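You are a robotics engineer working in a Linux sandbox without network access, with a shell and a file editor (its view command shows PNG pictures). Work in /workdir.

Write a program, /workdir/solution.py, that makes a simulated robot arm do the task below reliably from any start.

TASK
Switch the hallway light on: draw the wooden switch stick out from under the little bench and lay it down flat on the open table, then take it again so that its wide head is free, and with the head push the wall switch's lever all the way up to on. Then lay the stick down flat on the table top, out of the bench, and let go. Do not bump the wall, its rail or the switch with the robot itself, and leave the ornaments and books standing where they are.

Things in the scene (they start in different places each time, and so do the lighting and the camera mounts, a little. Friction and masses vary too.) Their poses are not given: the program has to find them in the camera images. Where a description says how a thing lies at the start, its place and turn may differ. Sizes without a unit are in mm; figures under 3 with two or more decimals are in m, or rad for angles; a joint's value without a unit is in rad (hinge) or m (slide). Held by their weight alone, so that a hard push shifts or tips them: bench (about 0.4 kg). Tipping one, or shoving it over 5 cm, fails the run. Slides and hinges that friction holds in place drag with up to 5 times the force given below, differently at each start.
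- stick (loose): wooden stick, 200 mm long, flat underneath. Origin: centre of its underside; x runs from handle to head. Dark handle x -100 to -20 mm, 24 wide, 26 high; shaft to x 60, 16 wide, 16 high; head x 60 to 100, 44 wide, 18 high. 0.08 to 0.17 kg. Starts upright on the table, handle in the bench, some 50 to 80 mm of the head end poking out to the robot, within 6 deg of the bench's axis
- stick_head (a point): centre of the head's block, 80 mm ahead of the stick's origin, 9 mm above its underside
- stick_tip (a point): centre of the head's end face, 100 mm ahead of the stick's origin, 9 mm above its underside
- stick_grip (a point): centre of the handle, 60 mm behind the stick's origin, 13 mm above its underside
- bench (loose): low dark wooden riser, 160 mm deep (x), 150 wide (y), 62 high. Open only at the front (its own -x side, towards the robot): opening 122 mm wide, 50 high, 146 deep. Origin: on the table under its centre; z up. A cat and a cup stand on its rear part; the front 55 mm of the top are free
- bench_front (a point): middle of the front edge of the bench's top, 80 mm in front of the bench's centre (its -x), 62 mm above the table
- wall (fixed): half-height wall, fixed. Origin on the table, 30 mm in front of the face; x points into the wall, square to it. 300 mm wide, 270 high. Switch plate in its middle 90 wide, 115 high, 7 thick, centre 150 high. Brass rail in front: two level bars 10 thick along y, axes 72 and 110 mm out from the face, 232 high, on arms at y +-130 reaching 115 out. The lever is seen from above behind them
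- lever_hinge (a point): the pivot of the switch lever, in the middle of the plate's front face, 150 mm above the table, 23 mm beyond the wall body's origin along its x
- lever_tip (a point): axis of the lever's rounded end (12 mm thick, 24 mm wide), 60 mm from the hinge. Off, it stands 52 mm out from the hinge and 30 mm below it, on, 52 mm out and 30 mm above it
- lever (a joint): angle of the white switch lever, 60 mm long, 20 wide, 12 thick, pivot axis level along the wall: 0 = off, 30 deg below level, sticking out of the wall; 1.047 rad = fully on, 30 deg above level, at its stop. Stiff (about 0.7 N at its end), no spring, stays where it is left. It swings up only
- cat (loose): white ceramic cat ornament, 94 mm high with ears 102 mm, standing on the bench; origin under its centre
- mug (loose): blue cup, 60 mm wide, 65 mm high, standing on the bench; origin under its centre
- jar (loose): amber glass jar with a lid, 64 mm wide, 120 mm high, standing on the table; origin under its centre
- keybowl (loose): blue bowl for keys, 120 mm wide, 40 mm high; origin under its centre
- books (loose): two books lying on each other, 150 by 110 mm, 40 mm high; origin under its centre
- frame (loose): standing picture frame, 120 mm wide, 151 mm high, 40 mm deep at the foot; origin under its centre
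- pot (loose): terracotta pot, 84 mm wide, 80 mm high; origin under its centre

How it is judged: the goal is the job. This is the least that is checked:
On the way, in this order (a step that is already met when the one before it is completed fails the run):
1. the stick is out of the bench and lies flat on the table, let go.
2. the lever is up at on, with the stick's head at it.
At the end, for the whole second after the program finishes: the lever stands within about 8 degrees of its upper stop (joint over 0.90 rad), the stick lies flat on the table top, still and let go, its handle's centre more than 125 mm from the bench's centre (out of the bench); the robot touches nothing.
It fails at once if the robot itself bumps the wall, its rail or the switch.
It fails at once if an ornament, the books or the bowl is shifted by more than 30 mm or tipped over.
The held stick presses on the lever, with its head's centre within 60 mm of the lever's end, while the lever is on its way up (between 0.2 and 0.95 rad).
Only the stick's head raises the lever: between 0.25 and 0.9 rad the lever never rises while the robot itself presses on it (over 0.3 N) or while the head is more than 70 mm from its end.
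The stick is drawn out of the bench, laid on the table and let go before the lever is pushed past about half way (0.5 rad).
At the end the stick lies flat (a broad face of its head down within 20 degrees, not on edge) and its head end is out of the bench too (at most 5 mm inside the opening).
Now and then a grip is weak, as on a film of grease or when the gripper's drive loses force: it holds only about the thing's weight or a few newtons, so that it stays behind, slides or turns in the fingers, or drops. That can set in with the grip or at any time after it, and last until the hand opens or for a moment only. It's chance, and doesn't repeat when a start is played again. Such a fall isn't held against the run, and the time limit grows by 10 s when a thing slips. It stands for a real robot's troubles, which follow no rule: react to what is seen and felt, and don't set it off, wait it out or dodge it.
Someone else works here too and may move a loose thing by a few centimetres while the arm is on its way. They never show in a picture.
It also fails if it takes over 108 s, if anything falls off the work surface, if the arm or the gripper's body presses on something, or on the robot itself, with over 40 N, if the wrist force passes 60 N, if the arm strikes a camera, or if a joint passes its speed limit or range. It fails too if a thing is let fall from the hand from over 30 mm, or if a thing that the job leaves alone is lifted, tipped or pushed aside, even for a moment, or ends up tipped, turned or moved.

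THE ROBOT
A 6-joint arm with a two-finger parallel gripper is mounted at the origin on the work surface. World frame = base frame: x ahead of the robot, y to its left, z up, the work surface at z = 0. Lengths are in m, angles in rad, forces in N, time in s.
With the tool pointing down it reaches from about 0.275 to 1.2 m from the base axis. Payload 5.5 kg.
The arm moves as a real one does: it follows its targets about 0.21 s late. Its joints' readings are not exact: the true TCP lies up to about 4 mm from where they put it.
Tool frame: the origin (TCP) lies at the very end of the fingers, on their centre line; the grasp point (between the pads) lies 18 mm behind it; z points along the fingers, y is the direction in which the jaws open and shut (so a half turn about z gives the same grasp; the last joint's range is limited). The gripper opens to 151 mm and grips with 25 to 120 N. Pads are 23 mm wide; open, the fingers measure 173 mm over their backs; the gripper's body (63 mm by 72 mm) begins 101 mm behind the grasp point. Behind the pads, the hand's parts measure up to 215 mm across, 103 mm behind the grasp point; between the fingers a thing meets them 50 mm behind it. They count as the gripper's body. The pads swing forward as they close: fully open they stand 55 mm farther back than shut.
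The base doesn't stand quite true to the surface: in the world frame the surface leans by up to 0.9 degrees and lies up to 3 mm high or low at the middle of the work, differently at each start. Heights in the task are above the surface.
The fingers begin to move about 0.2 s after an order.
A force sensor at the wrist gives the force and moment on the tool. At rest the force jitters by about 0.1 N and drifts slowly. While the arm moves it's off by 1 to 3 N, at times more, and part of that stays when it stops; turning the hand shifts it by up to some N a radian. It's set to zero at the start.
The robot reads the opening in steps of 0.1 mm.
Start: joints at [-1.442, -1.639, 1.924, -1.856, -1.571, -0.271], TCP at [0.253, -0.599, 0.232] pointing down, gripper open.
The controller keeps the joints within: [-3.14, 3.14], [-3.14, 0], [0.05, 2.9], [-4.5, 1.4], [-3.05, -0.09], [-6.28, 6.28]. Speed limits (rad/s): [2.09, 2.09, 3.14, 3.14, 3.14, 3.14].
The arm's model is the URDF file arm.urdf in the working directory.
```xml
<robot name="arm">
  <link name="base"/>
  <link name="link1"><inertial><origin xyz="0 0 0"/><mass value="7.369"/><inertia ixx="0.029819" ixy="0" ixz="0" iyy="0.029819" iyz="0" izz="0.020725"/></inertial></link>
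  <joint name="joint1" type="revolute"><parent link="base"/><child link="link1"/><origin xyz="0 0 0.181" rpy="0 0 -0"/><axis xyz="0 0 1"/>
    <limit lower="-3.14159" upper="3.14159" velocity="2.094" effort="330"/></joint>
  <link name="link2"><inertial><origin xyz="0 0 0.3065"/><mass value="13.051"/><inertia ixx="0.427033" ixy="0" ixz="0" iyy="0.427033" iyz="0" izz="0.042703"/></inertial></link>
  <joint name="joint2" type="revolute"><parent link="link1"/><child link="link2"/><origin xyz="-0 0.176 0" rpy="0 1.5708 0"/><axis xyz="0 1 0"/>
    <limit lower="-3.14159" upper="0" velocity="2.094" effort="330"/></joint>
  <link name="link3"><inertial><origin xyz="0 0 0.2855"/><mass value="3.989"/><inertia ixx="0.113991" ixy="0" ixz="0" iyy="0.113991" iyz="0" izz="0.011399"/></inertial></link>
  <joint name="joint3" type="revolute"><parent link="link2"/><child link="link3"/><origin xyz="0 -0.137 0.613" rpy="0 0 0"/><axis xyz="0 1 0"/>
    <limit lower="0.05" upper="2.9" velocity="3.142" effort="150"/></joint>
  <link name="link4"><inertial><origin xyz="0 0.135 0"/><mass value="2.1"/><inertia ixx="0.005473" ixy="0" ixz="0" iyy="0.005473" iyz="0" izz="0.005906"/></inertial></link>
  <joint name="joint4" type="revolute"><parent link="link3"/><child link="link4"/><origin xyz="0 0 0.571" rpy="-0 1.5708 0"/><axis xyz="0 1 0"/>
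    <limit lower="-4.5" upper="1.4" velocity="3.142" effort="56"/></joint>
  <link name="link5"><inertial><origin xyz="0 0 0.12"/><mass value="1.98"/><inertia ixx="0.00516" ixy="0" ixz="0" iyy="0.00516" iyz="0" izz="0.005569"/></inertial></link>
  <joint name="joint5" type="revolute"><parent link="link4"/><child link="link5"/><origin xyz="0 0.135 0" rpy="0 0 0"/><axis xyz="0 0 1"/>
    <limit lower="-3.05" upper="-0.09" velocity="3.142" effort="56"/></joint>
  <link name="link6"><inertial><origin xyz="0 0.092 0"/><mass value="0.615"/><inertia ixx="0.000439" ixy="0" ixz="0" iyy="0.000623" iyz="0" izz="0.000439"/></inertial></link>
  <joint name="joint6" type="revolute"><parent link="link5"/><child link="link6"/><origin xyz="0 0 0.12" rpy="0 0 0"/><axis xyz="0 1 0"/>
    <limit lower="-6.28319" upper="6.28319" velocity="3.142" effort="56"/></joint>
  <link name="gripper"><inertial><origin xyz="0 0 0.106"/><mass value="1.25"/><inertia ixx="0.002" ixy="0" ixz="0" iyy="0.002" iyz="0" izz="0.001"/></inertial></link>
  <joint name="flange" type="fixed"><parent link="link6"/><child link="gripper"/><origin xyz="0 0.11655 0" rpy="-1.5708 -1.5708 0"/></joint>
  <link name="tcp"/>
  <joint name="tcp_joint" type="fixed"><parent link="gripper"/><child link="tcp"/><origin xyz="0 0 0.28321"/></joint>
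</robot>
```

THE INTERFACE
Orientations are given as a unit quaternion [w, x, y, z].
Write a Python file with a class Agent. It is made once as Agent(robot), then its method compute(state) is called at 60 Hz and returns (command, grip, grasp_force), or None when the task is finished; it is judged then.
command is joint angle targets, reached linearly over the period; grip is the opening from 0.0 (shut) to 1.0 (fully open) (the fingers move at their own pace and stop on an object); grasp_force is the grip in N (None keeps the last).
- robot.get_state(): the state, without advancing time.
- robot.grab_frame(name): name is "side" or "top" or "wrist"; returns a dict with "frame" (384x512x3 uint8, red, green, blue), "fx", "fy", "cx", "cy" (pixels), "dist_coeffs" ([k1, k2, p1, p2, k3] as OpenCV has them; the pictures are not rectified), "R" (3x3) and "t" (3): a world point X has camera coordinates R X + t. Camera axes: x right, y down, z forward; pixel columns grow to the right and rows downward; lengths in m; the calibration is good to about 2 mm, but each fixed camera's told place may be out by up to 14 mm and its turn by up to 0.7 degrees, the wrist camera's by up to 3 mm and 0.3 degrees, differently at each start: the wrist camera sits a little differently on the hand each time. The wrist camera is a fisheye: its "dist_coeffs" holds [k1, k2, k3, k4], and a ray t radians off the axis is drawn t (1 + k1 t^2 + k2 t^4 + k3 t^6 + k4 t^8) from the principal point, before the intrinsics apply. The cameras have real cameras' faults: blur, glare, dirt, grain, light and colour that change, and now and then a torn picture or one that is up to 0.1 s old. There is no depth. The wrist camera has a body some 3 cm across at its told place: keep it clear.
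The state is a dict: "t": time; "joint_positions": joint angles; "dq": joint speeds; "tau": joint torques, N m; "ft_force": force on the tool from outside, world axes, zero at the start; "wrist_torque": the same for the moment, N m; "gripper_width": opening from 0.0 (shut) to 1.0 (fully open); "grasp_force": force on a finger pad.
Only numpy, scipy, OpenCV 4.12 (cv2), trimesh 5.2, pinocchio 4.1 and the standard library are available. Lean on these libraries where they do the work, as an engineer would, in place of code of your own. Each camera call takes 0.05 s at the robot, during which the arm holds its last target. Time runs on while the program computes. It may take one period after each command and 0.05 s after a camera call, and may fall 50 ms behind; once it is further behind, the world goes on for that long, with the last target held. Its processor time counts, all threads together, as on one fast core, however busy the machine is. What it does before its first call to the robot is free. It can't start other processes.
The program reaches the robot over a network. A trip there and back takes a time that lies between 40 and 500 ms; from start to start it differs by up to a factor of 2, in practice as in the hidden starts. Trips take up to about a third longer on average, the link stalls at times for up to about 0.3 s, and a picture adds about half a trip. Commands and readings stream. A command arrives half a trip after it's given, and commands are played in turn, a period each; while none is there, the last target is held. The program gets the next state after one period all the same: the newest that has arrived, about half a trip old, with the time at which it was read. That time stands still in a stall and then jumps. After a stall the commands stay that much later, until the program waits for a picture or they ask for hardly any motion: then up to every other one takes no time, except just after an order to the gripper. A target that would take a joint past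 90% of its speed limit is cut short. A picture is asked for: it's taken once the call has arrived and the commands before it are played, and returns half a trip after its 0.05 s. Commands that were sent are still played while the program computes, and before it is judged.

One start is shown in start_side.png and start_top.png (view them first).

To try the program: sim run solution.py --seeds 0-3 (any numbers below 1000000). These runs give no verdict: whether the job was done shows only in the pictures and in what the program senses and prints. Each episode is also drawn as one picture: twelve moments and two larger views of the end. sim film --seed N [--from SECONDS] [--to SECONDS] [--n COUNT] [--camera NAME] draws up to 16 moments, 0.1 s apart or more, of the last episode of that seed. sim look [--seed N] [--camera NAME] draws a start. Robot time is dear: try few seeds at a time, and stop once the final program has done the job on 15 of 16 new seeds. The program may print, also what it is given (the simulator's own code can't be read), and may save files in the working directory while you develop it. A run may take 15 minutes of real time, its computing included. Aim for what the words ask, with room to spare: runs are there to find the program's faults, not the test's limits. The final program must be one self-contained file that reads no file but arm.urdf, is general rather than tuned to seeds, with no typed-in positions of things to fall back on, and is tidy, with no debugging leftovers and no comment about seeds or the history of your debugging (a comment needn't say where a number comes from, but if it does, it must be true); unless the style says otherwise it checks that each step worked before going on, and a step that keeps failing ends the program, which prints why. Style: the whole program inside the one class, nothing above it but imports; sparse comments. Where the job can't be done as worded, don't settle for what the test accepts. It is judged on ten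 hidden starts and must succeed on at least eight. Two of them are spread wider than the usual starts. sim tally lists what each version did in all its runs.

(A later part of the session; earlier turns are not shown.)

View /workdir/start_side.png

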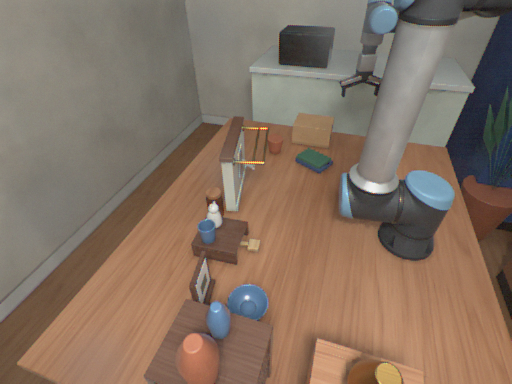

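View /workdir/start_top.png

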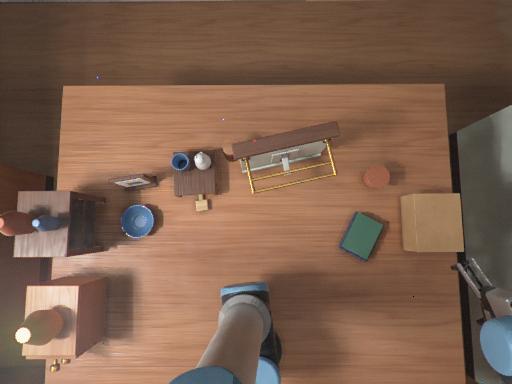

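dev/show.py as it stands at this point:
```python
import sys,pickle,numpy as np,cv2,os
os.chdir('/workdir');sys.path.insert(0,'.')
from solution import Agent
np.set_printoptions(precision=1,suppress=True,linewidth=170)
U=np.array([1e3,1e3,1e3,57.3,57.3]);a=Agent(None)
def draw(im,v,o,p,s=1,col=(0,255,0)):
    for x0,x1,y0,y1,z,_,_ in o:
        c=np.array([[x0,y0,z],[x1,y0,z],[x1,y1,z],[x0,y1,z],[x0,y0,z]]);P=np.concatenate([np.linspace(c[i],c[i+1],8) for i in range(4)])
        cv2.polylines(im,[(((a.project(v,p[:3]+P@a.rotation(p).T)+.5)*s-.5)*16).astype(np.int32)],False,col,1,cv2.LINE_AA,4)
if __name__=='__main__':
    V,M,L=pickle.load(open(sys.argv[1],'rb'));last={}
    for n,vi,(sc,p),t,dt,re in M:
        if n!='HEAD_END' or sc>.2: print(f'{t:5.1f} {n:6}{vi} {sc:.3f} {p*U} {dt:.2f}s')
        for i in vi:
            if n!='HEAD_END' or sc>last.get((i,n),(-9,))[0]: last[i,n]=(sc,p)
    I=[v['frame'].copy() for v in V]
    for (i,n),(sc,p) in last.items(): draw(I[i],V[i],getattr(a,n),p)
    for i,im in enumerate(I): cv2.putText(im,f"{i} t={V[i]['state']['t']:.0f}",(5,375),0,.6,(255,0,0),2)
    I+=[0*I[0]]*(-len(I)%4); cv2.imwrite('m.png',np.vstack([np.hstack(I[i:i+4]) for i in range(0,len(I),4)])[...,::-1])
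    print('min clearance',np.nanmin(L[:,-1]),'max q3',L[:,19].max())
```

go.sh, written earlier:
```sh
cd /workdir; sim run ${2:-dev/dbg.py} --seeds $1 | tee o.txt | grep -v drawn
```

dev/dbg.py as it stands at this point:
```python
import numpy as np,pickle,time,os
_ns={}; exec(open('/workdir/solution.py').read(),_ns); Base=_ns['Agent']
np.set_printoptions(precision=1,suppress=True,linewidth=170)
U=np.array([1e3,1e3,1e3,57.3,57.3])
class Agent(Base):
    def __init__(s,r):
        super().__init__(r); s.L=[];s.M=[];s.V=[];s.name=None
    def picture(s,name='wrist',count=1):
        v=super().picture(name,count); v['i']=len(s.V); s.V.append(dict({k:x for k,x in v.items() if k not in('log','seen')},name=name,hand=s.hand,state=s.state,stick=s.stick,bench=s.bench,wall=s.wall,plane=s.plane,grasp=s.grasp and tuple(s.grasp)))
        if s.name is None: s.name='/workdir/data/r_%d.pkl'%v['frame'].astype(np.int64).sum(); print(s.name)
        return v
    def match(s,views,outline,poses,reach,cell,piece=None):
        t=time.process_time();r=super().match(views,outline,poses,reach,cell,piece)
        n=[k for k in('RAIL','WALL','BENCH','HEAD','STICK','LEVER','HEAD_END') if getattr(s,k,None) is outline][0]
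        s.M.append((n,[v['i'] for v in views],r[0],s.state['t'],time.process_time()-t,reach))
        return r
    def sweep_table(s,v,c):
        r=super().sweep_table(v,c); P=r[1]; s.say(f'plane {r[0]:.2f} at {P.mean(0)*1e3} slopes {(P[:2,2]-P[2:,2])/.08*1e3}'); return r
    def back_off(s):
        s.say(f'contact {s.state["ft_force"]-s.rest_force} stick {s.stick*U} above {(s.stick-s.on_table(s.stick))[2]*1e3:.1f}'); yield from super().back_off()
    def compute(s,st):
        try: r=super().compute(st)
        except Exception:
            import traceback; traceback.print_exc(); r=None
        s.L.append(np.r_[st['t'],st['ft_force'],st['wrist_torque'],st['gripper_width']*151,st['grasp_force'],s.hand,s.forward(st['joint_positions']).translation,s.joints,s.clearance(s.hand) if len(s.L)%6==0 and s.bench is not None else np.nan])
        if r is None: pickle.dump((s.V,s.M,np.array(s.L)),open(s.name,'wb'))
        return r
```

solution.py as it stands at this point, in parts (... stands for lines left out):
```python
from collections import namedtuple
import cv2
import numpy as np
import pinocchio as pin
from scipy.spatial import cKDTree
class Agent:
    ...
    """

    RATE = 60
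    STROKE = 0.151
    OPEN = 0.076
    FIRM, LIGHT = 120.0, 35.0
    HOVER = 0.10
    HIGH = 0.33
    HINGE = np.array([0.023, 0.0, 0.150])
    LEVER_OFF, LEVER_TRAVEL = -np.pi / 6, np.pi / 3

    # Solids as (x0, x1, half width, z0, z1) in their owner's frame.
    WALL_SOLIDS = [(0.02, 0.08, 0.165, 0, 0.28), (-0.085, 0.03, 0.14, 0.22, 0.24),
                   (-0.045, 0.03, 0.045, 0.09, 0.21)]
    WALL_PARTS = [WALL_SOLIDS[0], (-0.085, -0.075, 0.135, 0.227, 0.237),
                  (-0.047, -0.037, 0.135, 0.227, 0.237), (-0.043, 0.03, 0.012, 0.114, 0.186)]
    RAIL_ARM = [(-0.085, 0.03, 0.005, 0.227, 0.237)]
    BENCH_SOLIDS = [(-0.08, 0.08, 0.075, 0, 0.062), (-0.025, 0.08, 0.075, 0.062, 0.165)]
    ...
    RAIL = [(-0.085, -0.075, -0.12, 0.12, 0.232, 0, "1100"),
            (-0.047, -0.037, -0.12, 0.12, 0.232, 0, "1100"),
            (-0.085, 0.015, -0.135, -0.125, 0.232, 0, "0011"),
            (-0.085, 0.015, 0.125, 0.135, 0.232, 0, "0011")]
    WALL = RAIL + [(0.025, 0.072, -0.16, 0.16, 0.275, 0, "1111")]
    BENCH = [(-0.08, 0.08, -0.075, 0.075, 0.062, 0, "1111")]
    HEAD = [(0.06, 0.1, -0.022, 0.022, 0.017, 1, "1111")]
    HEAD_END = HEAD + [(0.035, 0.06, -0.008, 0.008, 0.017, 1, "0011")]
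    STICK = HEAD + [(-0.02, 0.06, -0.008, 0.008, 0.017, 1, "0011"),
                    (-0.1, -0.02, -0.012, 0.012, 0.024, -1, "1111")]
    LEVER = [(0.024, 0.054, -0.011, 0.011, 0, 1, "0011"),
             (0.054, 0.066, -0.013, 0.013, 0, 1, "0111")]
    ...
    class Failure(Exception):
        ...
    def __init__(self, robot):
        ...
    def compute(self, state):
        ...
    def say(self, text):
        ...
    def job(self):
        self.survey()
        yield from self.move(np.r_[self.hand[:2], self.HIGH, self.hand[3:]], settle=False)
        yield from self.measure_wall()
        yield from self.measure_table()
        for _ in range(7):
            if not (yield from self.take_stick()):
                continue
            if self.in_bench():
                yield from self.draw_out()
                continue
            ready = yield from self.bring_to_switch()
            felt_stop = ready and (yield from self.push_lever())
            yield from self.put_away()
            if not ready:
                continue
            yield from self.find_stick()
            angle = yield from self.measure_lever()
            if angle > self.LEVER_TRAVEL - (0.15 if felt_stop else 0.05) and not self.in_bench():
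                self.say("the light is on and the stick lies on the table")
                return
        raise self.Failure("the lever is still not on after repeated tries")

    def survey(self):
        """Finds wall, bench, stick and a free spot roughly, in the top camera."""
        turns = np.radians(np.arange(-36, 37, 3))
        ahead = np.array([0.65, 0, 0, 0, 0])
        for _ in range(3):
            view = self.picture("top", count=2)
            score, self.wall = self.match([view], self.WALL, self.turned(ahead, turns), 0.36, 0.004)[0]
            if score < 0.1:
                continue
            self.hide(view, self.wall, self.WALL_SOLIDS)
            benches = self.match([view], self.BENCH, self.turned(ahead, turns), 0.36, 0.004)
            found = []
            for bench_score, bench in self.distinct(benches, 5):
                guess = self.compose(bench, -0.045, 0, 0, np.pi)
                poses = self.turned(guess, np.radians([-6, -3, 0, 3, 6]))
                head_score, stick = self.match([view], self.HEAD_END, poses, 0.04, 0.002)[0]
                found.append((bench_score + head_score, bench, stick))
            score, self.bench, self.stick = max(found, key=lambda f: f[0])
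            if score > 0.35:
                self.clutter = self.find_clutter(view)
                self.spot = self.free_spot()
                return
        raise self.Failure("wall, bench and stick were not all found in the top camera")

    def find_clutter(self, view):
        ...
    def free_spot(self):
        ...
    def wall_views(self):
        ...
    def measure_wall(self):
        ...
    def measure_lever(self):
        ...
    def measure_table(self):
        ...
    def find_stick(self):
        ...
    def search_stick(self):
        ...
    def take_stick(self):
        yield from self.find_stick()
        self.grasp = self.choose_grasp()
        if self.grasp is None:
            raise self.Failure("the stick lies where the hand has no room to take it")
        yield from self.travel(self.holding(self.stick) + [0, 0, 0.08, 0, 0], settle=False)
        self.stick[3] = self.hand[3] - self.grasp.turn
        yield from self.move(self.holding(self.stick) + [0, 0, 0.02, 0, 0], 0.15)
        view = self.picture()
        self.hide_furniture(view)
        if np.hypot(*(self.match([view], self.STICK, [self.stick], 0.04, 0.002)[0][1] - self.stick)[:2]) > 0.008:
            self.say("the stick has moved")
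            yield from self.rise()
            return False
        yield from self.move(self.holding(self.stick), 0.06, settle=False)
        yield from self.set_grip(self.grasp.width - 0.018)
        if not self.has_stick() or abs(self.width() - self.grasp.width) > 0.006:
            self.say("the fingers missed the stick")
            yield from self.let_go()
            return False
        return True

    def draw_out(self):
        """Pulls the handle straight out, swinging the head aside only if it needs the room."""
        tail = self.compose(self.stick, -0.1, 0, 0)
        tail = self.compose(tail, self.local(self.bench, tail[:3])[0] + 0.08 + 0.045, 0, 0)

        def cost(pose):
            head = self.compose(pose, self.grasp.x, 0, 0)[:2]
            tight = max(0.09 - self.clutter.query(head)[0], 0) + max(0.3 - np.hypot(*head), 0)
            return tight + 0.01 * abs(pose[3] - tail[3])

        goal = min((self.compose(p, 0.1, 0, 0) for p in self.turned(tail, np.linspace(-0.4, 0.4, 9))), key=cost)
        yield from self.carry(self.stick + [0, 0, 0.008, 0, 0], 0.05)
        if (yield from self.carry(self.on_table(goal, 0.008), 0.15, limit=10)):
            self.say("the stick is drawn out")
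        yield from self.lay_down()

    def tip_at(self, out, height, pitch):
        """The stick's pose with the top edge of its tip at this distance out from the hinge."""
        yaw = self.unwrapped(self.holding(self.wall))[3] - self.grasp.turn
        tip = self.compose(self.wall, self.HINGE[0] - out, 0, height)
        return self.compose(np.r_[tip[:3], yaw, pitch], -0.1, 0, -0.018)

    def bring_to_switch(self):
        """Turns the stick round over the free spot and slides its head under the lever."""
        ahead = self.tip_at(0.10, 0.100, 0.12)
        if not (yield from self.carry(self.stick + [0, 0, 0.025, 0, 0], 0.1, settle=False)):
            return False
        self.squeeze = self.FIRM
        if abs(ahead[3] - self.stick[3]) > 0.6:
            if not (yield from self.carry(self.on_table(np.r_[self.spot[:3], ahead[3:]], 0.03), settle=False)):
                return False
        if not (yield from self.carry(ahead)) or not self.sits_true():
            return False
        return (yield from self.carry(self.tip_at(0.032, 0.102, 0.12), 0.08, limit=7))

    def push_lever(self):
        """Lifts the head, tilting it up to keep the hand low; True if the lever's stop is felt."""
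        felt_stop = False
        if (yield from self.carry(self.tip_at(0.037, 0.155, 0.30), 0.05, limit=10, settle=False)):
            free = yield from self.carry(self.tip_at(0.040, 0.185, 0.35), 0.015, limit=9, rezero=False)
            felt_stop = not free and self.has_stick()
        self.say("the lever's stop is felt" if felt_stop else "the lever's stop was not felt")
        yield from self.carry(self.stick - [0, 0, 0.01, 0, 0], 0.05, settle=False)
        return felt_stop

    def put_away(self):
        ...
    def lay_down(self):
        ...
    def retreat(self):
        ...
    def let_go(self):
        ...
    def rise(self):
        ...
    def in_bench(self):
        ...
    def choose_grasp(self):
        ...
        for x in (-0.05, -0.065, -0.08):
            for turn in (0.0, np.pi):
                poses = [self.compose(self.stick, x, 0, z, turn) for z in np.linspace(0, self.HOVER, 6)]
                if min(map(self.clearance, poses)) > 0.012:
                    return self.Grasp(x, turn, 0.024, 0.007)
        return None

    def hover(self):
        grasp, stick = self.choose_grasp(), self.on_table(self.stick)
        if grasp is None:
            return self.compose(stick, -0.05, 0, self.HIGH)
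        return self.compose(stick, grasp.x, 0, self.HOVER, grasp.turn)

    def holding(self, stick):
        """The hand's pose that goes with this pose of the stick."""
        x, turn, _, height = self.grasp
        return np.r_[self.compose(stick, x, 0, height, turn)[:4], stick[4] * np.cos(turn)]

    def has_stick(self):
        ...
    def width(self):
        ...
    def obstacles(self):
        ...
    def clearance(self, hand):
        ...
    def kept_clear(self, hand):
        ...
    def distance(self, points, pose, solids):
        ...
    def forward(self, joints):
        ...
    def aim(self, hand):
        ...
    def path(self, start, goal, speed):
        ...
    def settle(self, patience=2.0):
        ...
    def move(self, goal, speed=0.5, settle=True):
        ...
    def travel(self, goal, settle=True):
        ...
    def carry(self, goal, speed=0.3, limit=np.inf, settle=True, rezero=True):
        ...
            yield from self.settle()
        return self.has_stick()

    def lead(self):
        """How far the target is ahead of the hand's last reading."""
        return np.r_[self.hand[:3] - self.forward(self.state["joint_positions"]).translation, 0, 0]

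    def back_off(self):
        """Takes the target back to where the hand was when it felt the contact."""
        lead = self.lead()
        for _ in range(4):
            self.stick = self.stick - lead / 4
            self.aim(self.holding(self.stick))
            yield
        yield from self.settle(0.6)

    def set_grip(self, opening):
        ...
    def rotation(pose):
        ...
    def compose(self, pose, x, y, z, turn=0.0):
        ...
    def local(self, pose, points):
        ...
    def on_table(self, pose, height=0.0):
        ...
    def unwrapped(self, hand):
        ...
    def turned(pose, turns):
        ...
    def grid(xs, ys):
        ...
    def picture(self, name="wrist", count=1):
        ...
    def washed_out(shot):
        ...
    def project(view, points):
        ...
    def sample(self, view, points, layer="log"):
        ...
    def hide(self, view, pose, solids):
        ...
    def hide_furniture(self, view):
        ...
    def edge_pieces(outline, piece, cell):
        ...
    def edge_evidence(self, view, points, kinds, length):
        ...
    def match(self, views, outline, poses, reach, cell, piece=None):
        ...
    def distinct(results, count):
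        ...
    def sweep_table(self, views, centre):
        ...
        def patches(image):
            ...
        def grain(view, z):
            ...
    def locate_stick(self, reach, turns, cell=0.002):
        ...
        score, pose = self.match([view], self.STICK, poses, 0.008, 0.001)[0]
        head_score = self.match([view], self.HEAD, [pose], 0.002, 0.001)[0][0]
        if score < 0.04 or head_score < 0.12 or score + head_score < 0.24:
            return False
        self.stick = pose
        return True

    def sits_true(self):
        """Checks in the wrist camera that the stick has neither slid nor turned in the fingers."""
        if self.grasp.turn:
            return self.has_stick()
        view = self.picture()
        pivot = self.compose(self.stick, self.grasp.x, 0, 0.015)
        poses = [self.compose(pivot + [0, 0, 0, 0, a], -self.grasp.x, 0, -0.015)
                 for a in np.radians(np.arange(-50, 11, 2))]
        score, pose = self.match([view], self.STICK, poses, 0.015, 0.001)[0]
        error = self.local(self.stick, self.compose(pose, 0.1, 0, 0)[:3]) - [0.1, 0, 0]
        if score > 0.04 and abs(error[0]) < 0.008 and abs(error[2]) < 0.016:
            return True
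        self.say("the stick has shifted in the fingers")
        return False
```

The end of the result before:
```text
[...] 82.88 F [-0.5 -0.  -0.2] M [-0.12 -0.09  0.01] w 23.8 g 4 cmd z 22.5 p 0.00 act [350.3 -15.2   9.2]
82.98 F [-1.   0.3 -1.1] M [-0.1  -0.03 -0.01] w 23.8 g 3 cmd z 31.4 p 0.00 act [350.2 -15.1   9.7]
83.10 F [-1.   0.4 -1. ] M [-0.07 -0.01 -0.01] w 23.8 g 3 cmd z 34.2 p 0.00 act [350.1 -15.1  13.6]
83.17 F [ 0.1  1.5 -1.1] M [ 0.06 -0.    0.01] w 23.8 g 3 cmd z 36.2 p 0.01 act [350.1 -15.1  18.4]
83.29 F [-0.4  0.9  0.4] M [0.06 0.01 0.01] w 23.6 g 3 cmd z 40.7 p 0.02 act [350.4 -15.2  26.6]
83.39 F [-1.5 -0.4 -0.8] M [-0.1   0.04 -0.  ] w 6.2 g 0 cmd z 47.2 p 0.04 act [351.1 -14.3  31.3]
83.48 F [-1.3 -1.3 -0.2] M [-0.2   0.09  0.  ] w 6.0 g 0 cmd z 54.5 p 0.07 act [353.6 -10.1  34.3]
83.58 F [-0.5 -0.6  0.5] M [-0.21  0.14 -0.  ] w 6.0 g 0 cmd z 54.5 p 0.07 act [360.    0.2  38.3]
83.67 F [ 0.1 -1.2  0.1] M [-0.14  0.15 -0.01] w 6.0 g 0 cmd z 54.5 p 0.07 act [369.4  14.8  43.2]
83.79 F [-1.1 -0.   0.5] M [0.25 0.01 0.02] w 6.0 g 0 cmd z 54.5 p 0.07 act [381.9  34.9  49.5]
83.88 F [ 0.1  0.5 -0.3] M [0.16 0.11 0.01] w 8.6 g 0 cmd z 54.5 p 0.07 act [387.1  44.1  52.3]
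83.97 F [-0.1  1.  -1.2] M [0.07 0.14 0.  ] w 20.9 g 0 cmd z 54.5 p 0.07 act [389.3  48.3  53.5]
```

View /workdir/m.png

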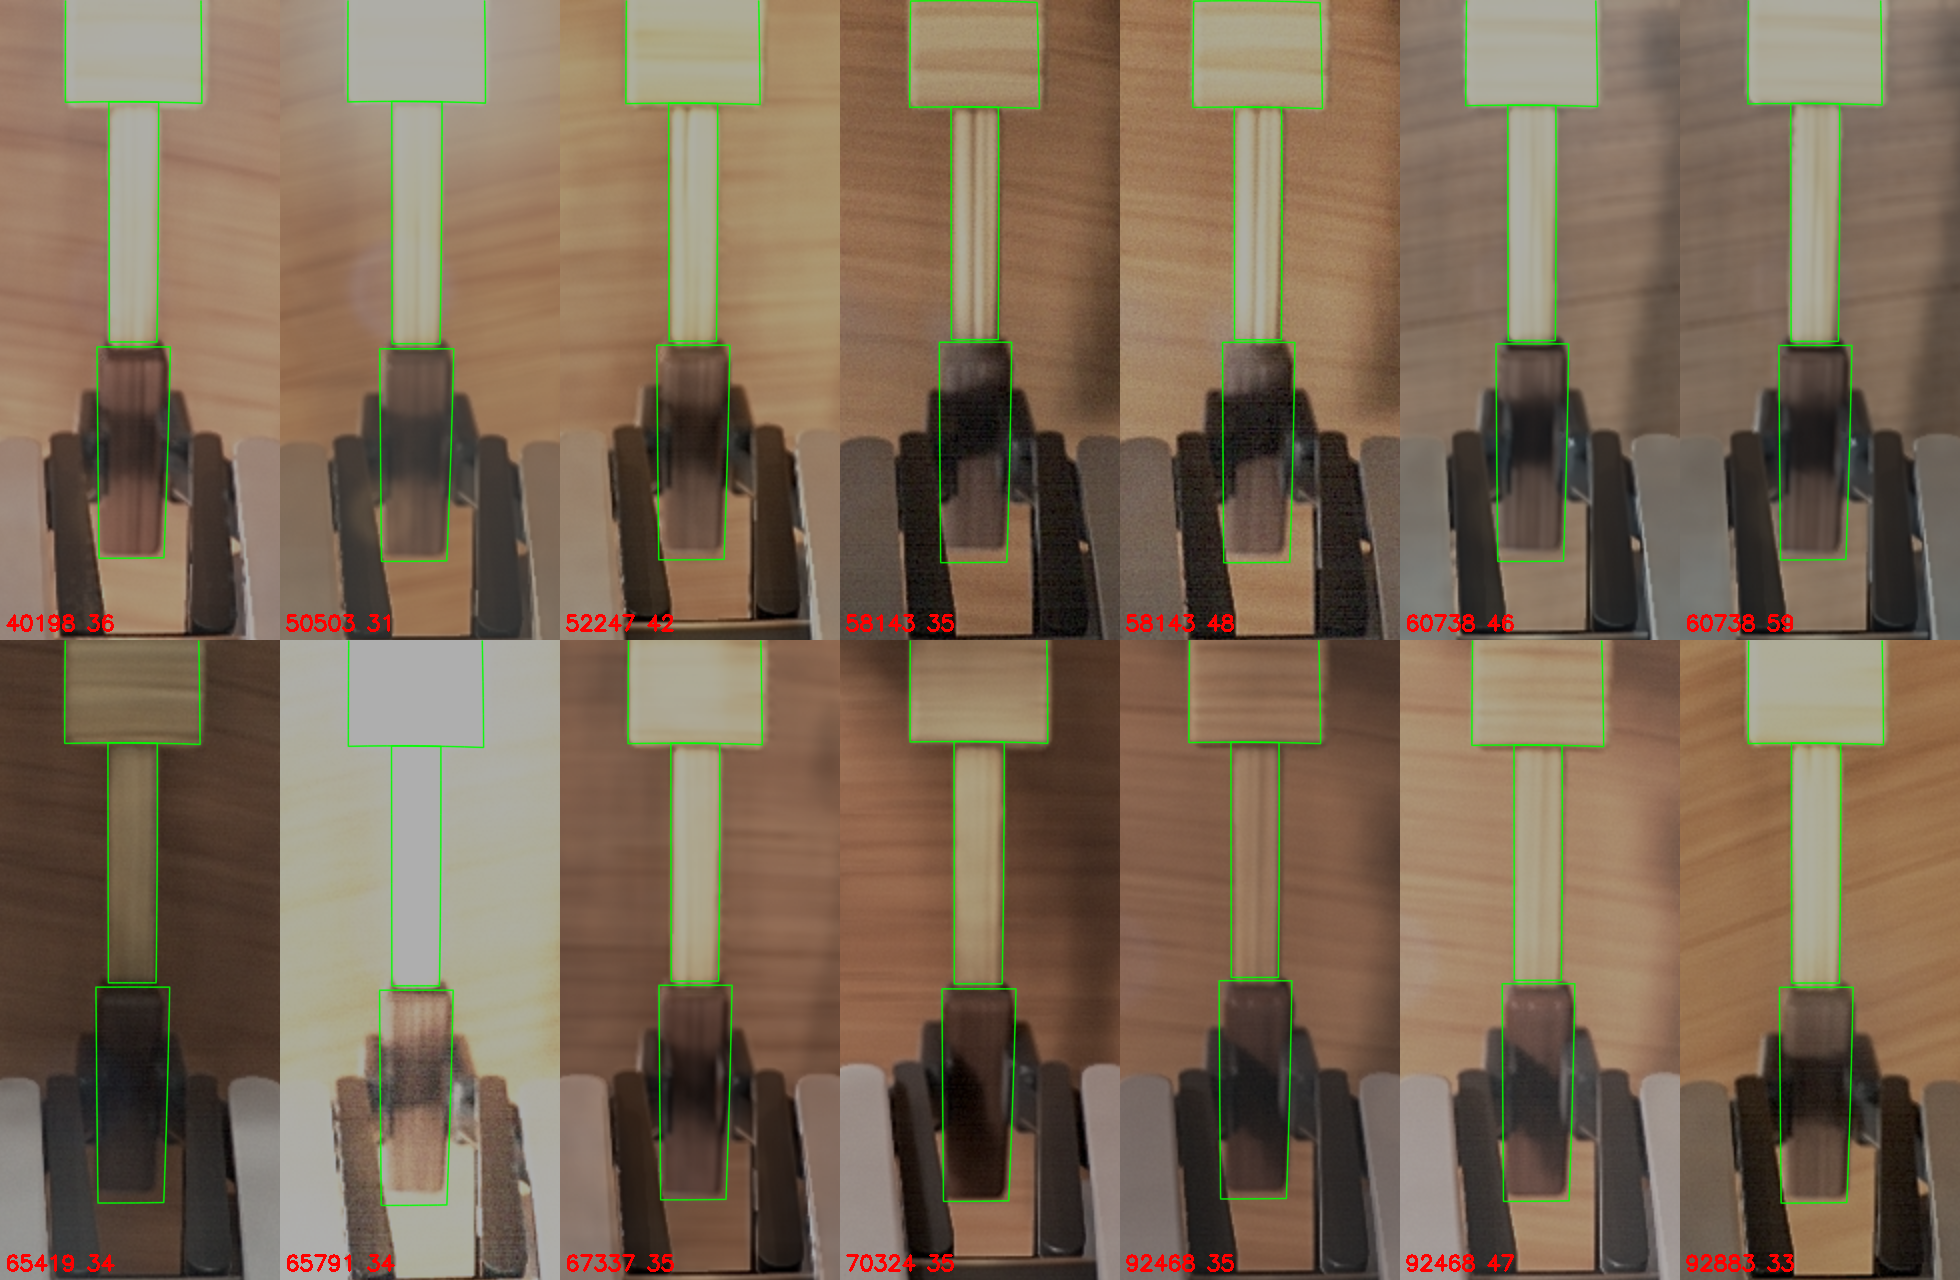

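```bash
cd /workdir; python3 - <<'E'
s=open('solution.py').read()
def R(a,b):
    global s
    assert s.count(a)==1,a
    s=s.replace(a,b)
i=s.index("    def sits_true")
s=s[:i]+'''    def sits_true(self):
        """False if the camera shows more slide or sag in the fingers than the push can absorb."""
        if self.grasp.turn:
            return self.has_stick()
        view = self.picture()
        pivot = self.compose(self.stick, self.grasp.x, 0, 0.015)
        poses = [self.compose(pivot - [0, 0, 0, 0, sag], -self.grasp.x, 0, -0.015)
                 for sag in np.radians(np.arange(-6, 47, 2))]
        score, pose = self.match([view], self.STICK, poses, 0.025, 0.001)[0]
        slide = self.local(pose, pivot[:3])[0] - self.grasp.x
        if score > 0.06 and (abs(slide) > 0.009 or self.stick[4] - pose[4] > np.radians(19)):
            self.say("the stick has shifted in the fingers")
            return False
        return True
'''
R("self.tip_at(0.040, 0.185, 0.35), 0.015","self.tip_at(0.042, 0.205, 0.47), 0.016")
open('solution.py','w').write(s)
E
cat > dev/mkfault.py <<'E'
import sys
# name, trigger method, delay, duration, opening
for name,meth,delay,dur,op in [('drop_push','push_lever',1.3,99,.04),('pivot_push','push_lever',0.5,99,.0237),('relock_push','push_lever',2.0,.8,.0238),('drop_draw','draw_out',2.0,99,.06),('sag','bring_to_switch',1.8,.45,.0238)]:
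    open(f'/workdir/dev/f_{name}.py','w').write(open('/workdir/dev/dbg.py').read()+f'''
D=Agent
class Agent(D):
    t0=None;done=False
    def {meth}(s):
        if s.t0 is None: s.t0=s.state['t']+{delay}
        return super().{meth}()
    def compute(s,st):
        r=super().compute(st)
        if r and s.t0 and not s.done and st['t']>s.t0:
            if st['t']>s.t0+{dur} or s.opening==s.OPEN or ({op}>.03 and st['t']>s.t0+.5): s.done=True
            else: r=(r[0],{op}/.151,r[2])
        return r
''')
E
python3 dev/mkfault.py; bash dev/go.sh 6 dev/f_drop_push.py; python3 dev/show.py $(grep -o '/workdir/data/r_.*pkl' o.txt) | tail -22;  bash dev/go.sh 9 dev/f_pivot_push.py;  bash dev/go.sh 10 dev/f_relock_push.py
```

View /workdir/m.png

```text
seed 6: ran (85.06 s, 0.57 s of it while the program computed)
  peaks (forces smoothed over 0.04 s; joint_speed as a share of its limit): {'wrist_N': 15.97, 'joint_speed': 0.66}
  printed:
    /workdir/data/r_58143499.pkl
    [  8.8 s] plane 1.01 at [402.5 -37.9   6.9] slopes [-9.  6.]
    [ 11.5 s] plane 0.70 at [ 515.6 -204.5    6. ] slopes [-3.  3.]
    [ 21.4 s] contact [-0.1  1.6  4.7] stick [ 440.5 -210.1    6.3 -174.     0. ] above 0.0
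    [ 39.8 s] the lever's stop was not felt
    [ 39.8 s] the stick slipped from the fingers
    [ 52.7 s] the lever is seen at 0.75 rad
    [ 69.7 s] contact [-2.4 -0.6 -8.7] stick [ 523.5  105.5  135.2 -351.7   23.5] above 128.5
    [ 70.3 s] the lever's stop is felt
    [ 83.5 s] the lever is seen at 1.10 rad
    [ 83.5 s] the light is on and the stick lies on the table
1 run
 26.3 HEAD  [9] 0.376 [ 438.8 -211.7    6.7 -175.     0. ] 0.00s
 28.0 STICK [10] 0.244 [ 438.8 -211.7    6.7 -175.     0. ] 0.00s
 35.6 STICK [11] 0.174 [450.1  96.7  65.3   8.4  -3.1] 0.11s
 46.0 STICK [12] 0.173 [516.3 104.3   6.7  12.4   0. ] 0.03s
 46.0 STICK [12] 0.154 [518.2 104.8   6.4  12.4   0. ] 0.02s
 46.0 HEAD  [12] 0.074 [516.5 103.4   6.4  12.4   0. ] 0.00s
 47.6 STICK [13] 0.178 [518.2 104.8   6.7  12.4   0. ] 0.03s
 47.6 STICK [13] 0.161 [519.1 105.4   6.4  11.4   0. ] 0.02s
 47.6 HEAD  [13] 0.147 [517.4 104.    6.4  11.4   0. ] 0.00s
 52.7 LEVER [14, 15] 0.330 [644.5 125.3 154.4 188.4  13. ] 0.03s
 57.0 STICK [16] 0.170 [517.2 105.    6.7  11.4   0. ] 0.03s
 57.0 STICK [16] 0.152 [518.2 105.2   6.4  11.4   0. ] 0.02s
 57.0 HEAD  [16] 0.078 [516.6 102.8   6.4  11.4   0. ] 0.00s
 58.6 STICK [17] 0.183 [517.2 105.    6.7  11.4   0. ] 0.02s
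 58.6 STICK [17] 0.167 [ 519.1  105.4    6.4 -348.7    0. ] 0.02s
 58.6 HEAD  [17] 0.154 [517.4 104.    6.4  11.4   0. ] 0.00s
 61.3 STICK [18] 0.096 [ 515.2  104.6    6.4 -348.7    0. ] 0.00s
 80.2 STICK [19] 0.152 [ 382.   -39.7    7.  -351.7    0. ] 0.03s
 80.2 STICK [19] 0.150 [ 382.1  -40.5    6.7 -349.7    0. ] 0.02s
 80.2 HEAD  [19] 0.379 [ 381.3  -41.7    6.7 -349.7    0. ] 0.00s
 83.5 LEVER [20, 21] 0.394 [643.9 125.2 155.6 188.4  33. ] 0.03s
min clearance 0.01437209907172847 max q3 2.6889437897528654
seed 9: ran (78.81 s, 0.48 s of it while the program computed)
  peaks (forces smoothed over 0.04 s; joint_speed as a share of its limit): {'wrist_N': 13.7, 'joint_speed': 0.68}
  printed:
    /workdir/data/r_92468754.pkl
    [  8.7 s] plane 1.00 at [422.5  -7.9   2.4] slopes [ 0. -3.]
    [ 11.6 s] plane 0.77 at [ 518.2 -202.4    3.3] slopes [-12.  -6.]
    [ 42.6 s] the lever's stop was not felt
    [ 47.3 s] contact [-1.8  1.2  7.8] stick [400.  -10.    3.6   7.    0. ] above 1.1
    [ 53.2 s] the lever is seen at 0.17 rad
    [ 65.7 s] contact [-2.1 -0.4 -9. ] stick [546.9 122.1 128.6   7.   22.8] above 127.7
    [ 66.4 s] the lever's stop is felt
    [ 77.2 s] the lever is seen at 1.07 rad
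    [ 77.2 s] the light is on and the stick lies on the table
1 run
seed 10: ran (54.95 s, 0.53 s of it while the program computed)
  peaks (forces smoothed over 0.04 s; joint_speed as a share of its limit): {'wrist_N': 25.95, 'joint_speed': 0.64}
  printed:
    /workdir/data/r_67542308.pkl
    [  8.5 s] plane 0.74 at [452.5  12.1   1.3] slopes [-9.  3.]
    [ 11.4 s] plane 0.65 at [540.9 174.4   1.8] slopes [-18.   3.]
    [ 21.4 s] contact [-1.8 -0.1  5.6] stick [ 441.9  157.     2.8 -172.     0. ] above 0.1
    [ 42.2 s] the lever's stop was not felt
    [ 47.0 s] contact [-1.9  0.2  5.4] stick [430.   10.    2.4 -10.    0. ] above 0.8
    [ 53.3 s] the lever is seen at 1.00 rad
    [ 53.3 s] the light is on and the stick lies on the table
1 run
```

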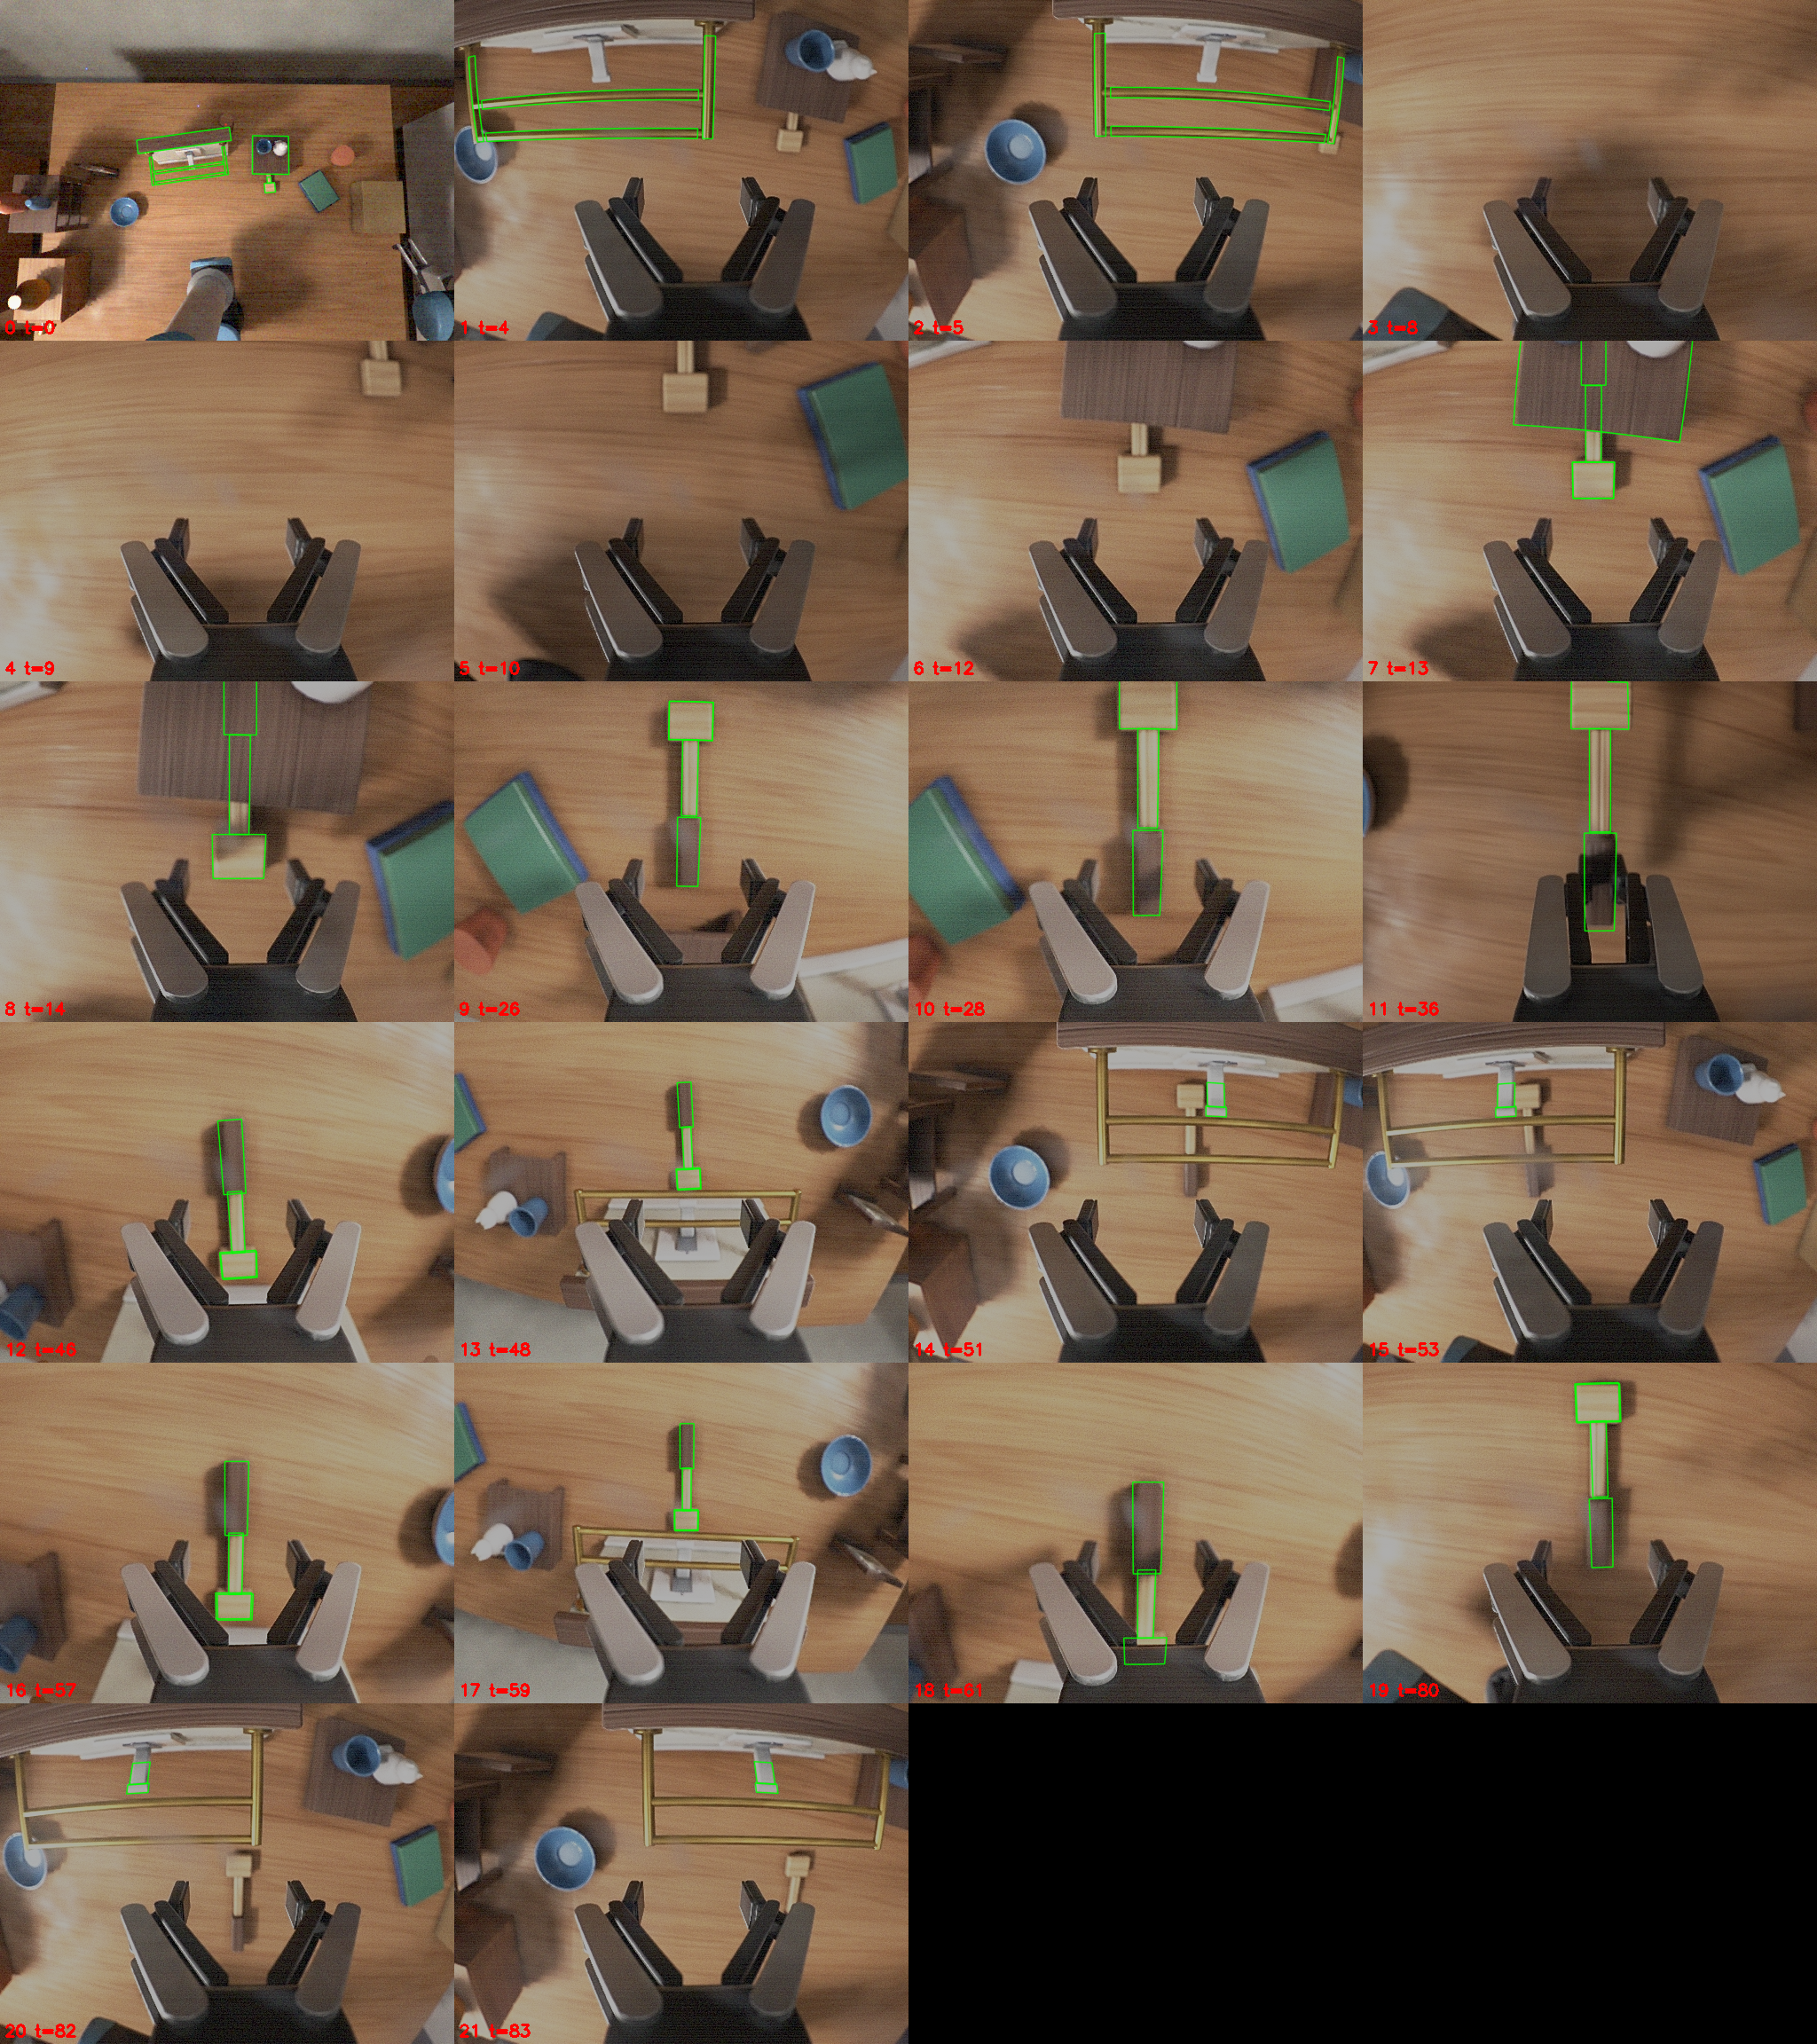

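```bash
cd /workdir; python3 - <<'E'
s=open('solution.py').read()
def R(a,b):
    global s
    assert s.count(a)==1,a
    s=s.replace(a,b)
def B(a,b,new):
    global s
    i=s.index(a);j=s.index(b,i); s=s[:i]+new+s[j:]
B("        for _ in range(7):","    def survey",'''        pushes = 0
        for _ in range(8):
            if not (yield from self.take_stick()):
                continue
            if self.in_bench():
                yield from self.draw_out()
                continue
            if not (yield from self.bring_to_switch()):
                yield from self.put_away()
                continue
            felt_stop = yield from self.push_lever()
            pushes += 1
            yield from self.put_away()
            short = self.LEVER_TRAVEL - (yield from self.measure_lever())
            # Sight alone is less sure than sight and feel, so it does only as a last resort.
            last_resort = pushes > 1 or self.state["t"] > self.LAST_START
            if (felt_stop and short < 0.15) or (last_resort and short < 0.08):
                yield from self.find_stick()
                if not self.in_bench():
                    self.say("the light is on and the stick lies on the table")
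                    return
        raise self.Failure("the job is still not done after repeated tries")

''')
R("    HIGH = 0.33\n","    HIGH = 0.33\n    LAST_START = 75.0\n")
B("    def hover","    def holding",'''    def hover(self):
        """Above the place to take the stick by, with the camera over the rest of the stick."""
        x, turn = (0.085, np.pi) if self.in_bench() else (-0.05, 0.0)
        return self.compose(self.on_table(self.stick), x, 0, self.HOVER, turn)

''')
R("self.tip_at(0.10, 0.100, 0.12)","self.tip_at(0.10, 0.097, 0.12)")
R("self.tip_at(0.032, 0.102, 0.12)","self.tip_at(0.032, 0.097, 0.12)")
R("""        if np.hypot(*(self.match([view], self.STICK, [self.stick], 0.04, 0.002)[0][1] - self.stick)[:2]) > 0.008:
""","""        _, seen = self.match([view], self.STICK, [self.stick], 0.04, 0.002)[0]
        if np.hypot(*(seen - self.stick)[:2]) > 0.008:
""")
R("""        goal = min((self.compose(p, 0.1, 0, 0) for p in self.turned(tail, np.linspace(-0.4, 0.4, 9))), key=cost)
""","""        swings = self.turned(tail, np.linspace(-0.4, 0.4, 9))
        goal = min((self.compose(pose, 0.1, 0, 0) for pose in swings), key=cost)
""")
open('solution.py','w').write(s)
d=open('dev/dbg.py').read()
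d=d.replace("    def back_off","""    def locate_stick(s,*a,**k):
        p,b=s.stick.copy(),s.bench.copy(); r=super().locate_stick(*a,**k); d=np.hypot(*(s.compose(s.stick,.08,0,0)-s.compose(p,.08,0,0))[:2])
        if not r or d>.012: s.say(f'locate {r} moved {d*1e3:.0f} turn {np.degrees(np.sin(s.stick[3]-p[3])):.0f} bench {np.hypot(*(s.bench-b)[:2])*1e3:.0f}')
        return r
    def back_off""").replace("; s.say(f'plane","\n        if r[0]<.35: s.say(f'plane").replace("*1e3}'); return r","*1e3}')\n        return r")
d=d.replace("pickle.dump(","print('min clearance %.0f'%(1e3*np.nanmin(np.array(s.L)[:,-1]))); pickle.dump(")
open('dev/dbg.py','w').write(d)
E
python3 dev/mkfault.py; bash dev/go.sh 12 dev/f_drop_draw.py; bash dev/go.sh 13 dev/f_sag.py; bash dev/go.sh 14 dev/f_drop_push.py; bash dev/go.sh 100-105
```

```text
seed 12: ran (66.81 s, 0.44 s of it while the program computed)
  peaks (forces smoothed over 0.04 s; joint_speed as a share of its limit): {'wrist_N': 14.86, 'joint_speed': 0.66}
  printed:
    /workdir/data/r_74950819.pkl
    [ 20.0 s] the stick slipped from the fingers
    [ 51.8 s] contact [-3.4 -0.2 -8.9] stick [531.4 223.8 134.4   3.2  23. ] above 133.1
    [ 52.4 s] the lever's stop is felt
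    [ 62.9 s] the lever is seen at 1.07 rad
    [ 65.1 s] the light is on and the stick lies on the table
    min clearance 12
1 run
seed 13: ran (66.08 s, 0.59 s of it while the program computed)
  peaks (forces smoothed over 0.04 s; joint_speed as a share of its limit): {'wrist_N': 23.01, 'joint_speed': 0.65}
  printed:
    /workdir/data/r_45955088.pkl
    [ 14.3 s] locate True moved 18 turn 0 bench 23
    [ 33.0 s] the stick slipped from the fingers
    [ 51.1 s] contact [-2.8  1.5 -8.5] stick [562.9 239.1 134.2  -7.6  23.5] above 132.2
    [ 51.7 s] the lever's stop is felt
    [ 56.7 s] contact [-1.6  0.3  6.5] stick [410.   70.    5.   -7.6   0. ] above 1.0
    [ 62.0 s] the lever is seen at 1.10 rad
    [ 64.2 s] the light is on and the stick lies on the table
    min clearance 9
1 run
seed 14: ran (61.19 s, 1.91 s of it while the program computed)
  peaks (forces smoothed over 0.04 s; joint_speed as a share of its limit): {'wrist_N': 12.5, 'joint_speed': 0.67}
  printed:
    /workdir/data/r_62771880.pkl
    [ 42.0 s] the lever's stop was not felt
    [ 42.0 s] the stick slipped from the fingers
    [ 46.8 s] the lever is seen at 0.82 rad
    [ 48.5 s] locate False moved 0 turn 0 bench 0
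    [ 50.3 s] locate False moved 0 turn 0 bench 0
    [ 51.6 s] locate False moved 0 turn 0 bench 0
    [ 53.2 s] locate False moved 0 turn 0 bench 0
    [ 55.1 s] locate False moved 0 turn 0 bench 0
    [ 57.0 s] locate False moved 0 turn 0 bench 0
    [ 59.2 s] locate False moved 0 turn 0 bench 0
    [ 59.2 s] giving up: the stick was not found lying flat on the table
    min clearance 13
1 run
seed 100: ran (53.6 s, 0.63 s of it while the program computed)
  peaks (forces smoothed over 0.04 s; joint_speed as a share of its limit): {'wrist_N': 18.99, 'joint_speed': 0.65}
  printed:
    /workdir/data/r_47874124.pkl
    [ 11.9 s] locate True moved 24 turn 0 bench 28
    [ 20.7 s] contact [-2.8  0.6  6.9] stick [ 456.8  113.2    0.1 -168.     0. ] above 0.4
    [ 39.3 s] contact [-3.2  0.3 -8.6] stick [ 549.2 -147.6  129.7   -9.8   22. ] above 127.8
    [ 40.0 s] the lever's stop is felt
    [ 49.9 s] the lever is seen at 1.00 rad
    [ 52.0 s] the light is on and the stick lies on the table
    min clearance 29
seed 101: ran (58.78 s, 0.54 s of it while the program computed)
  peaks (forces smoothed over 0.04 s; joint_speed as a share of its limit): {'wrist_N': 13.9, 'joint_speed': 0.66}
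  printed:
    /workdir/data/r_61251367.pkl
    [ 43.3 s] contact [-2.6  0.5 -8.8] stick [519.1 232.6 129.8  -0.3  22.6] above 133.5
    [ 44.0 s] the lever's stop is felt
    [ 54.7 s] the lever is seen at 1.10 rad
    [ 57.1 s] the light is on and the stick lies on the table
    min clearance 29
seed 102: ran (57.21 s, 0.57 s of it while the program computed)
  peaks (forces smoothed over 0.04 s; joint_speed as a share of its limit): {'wrist_N': 26.26, 'joint_speed': 0.64}
  printed:
    /workdir/data/r_54197317.pkl
    [ 12.5 s] locate True moved 15 turn 1 bench 9
    [ 42.1 s] contact [-2.9 -1.3 -8.8] stick [ 544.4 -156.7  134.3   -1.5   26. ] above 139.4
    [ 42.8 s] the lever's stop is felt
    [ 47.9 s] contact [-1.4 -0.   5. ] stick [410.   20.   -4.2  -1.5   0. ] above 0.4
    [ 53.4 s] the lever is seen at 1.12 rad
    [ 55.5 s] the light is on and the stick lies on the table
    min clearance 26
seed 103: ran (57.07 s, 0.62 s of it while the program computed)
  peaks (forces smoothed over 0.04 s; joint_speed as a share of its limit): {'wrist_N': 15.18, 'joint_speed': 0.62}
  printed:
    /workdir/data/r_67660859.pkl
    [ 12.4 s] locate True moved 18 turn -1 bench 18
    [ 41.5 s] contact [-3.2 -1.4 -8.8] stick [ 554.6 -214.3  127.2   10.5   21.8] above 131.2
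    [ 42.2 s] the lever's stop is felt
    [ 53.1 s] the lever is seen at 1.00 rad
    [ 55.4 s] the light is on and the stick lies on the table
    min clearance 23
seed 104: ran (54.75 s, 0.6 s of it while the program computed)
  peaks (forces smoothed over 0.04 s; joint_speed as a share of its limit): {'wrist_N': 13.97, 'joint_speed': 0.63}
  printed:
    /workdir/data/r_41921517.pkl
    [ 40.0 s] contact [-3.1  0.5 -8.4] stick [ 575.6 -121.3  126.3   -3.5   22.4] above 126.6
    [ 40.7 s] the lever's stop is felt
    [ 45.9 s] contact [-1.3  0.8  5. ] stick [400.   30.    2.   -3.5   0. ] above 0.1
    [ 50.9 s] the lever is seen at 1.12 rad
    [ 53.1 s] the light is on and the stick lies on the table
    min clearance 17
seed 105: ran (57.83 s, 0.62 s of it while the program computed)
  peaks (forces smoothed over 0.04 s; joint_speed as a share of its limit): {'wrist_N': 20.7, 'joint_speed': 0.62}
  printed:
    /workdir/data/r_73259903.pkl
    [ 12.9 s] locate True moved 22 turn -1 bench 30
    [ 22.4 s] contact [-2.   0.3  6. ] stick [ 411.   160.5    3.1 -190.     0. ] above 0.0
    [ 42.9 s] contact [-3.6 -0.2 -8.3] stick [ 521.8 -170.4  132.4   -5.5   23. ] above 128.1
    [ 43.5 s] the lever's stop is felt
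    [ 54.0 s] the lever is seen at 1.12 rad
    [ 56.1 s] the light is on and the stick lies on the table
    min clearance 7
6 run
```

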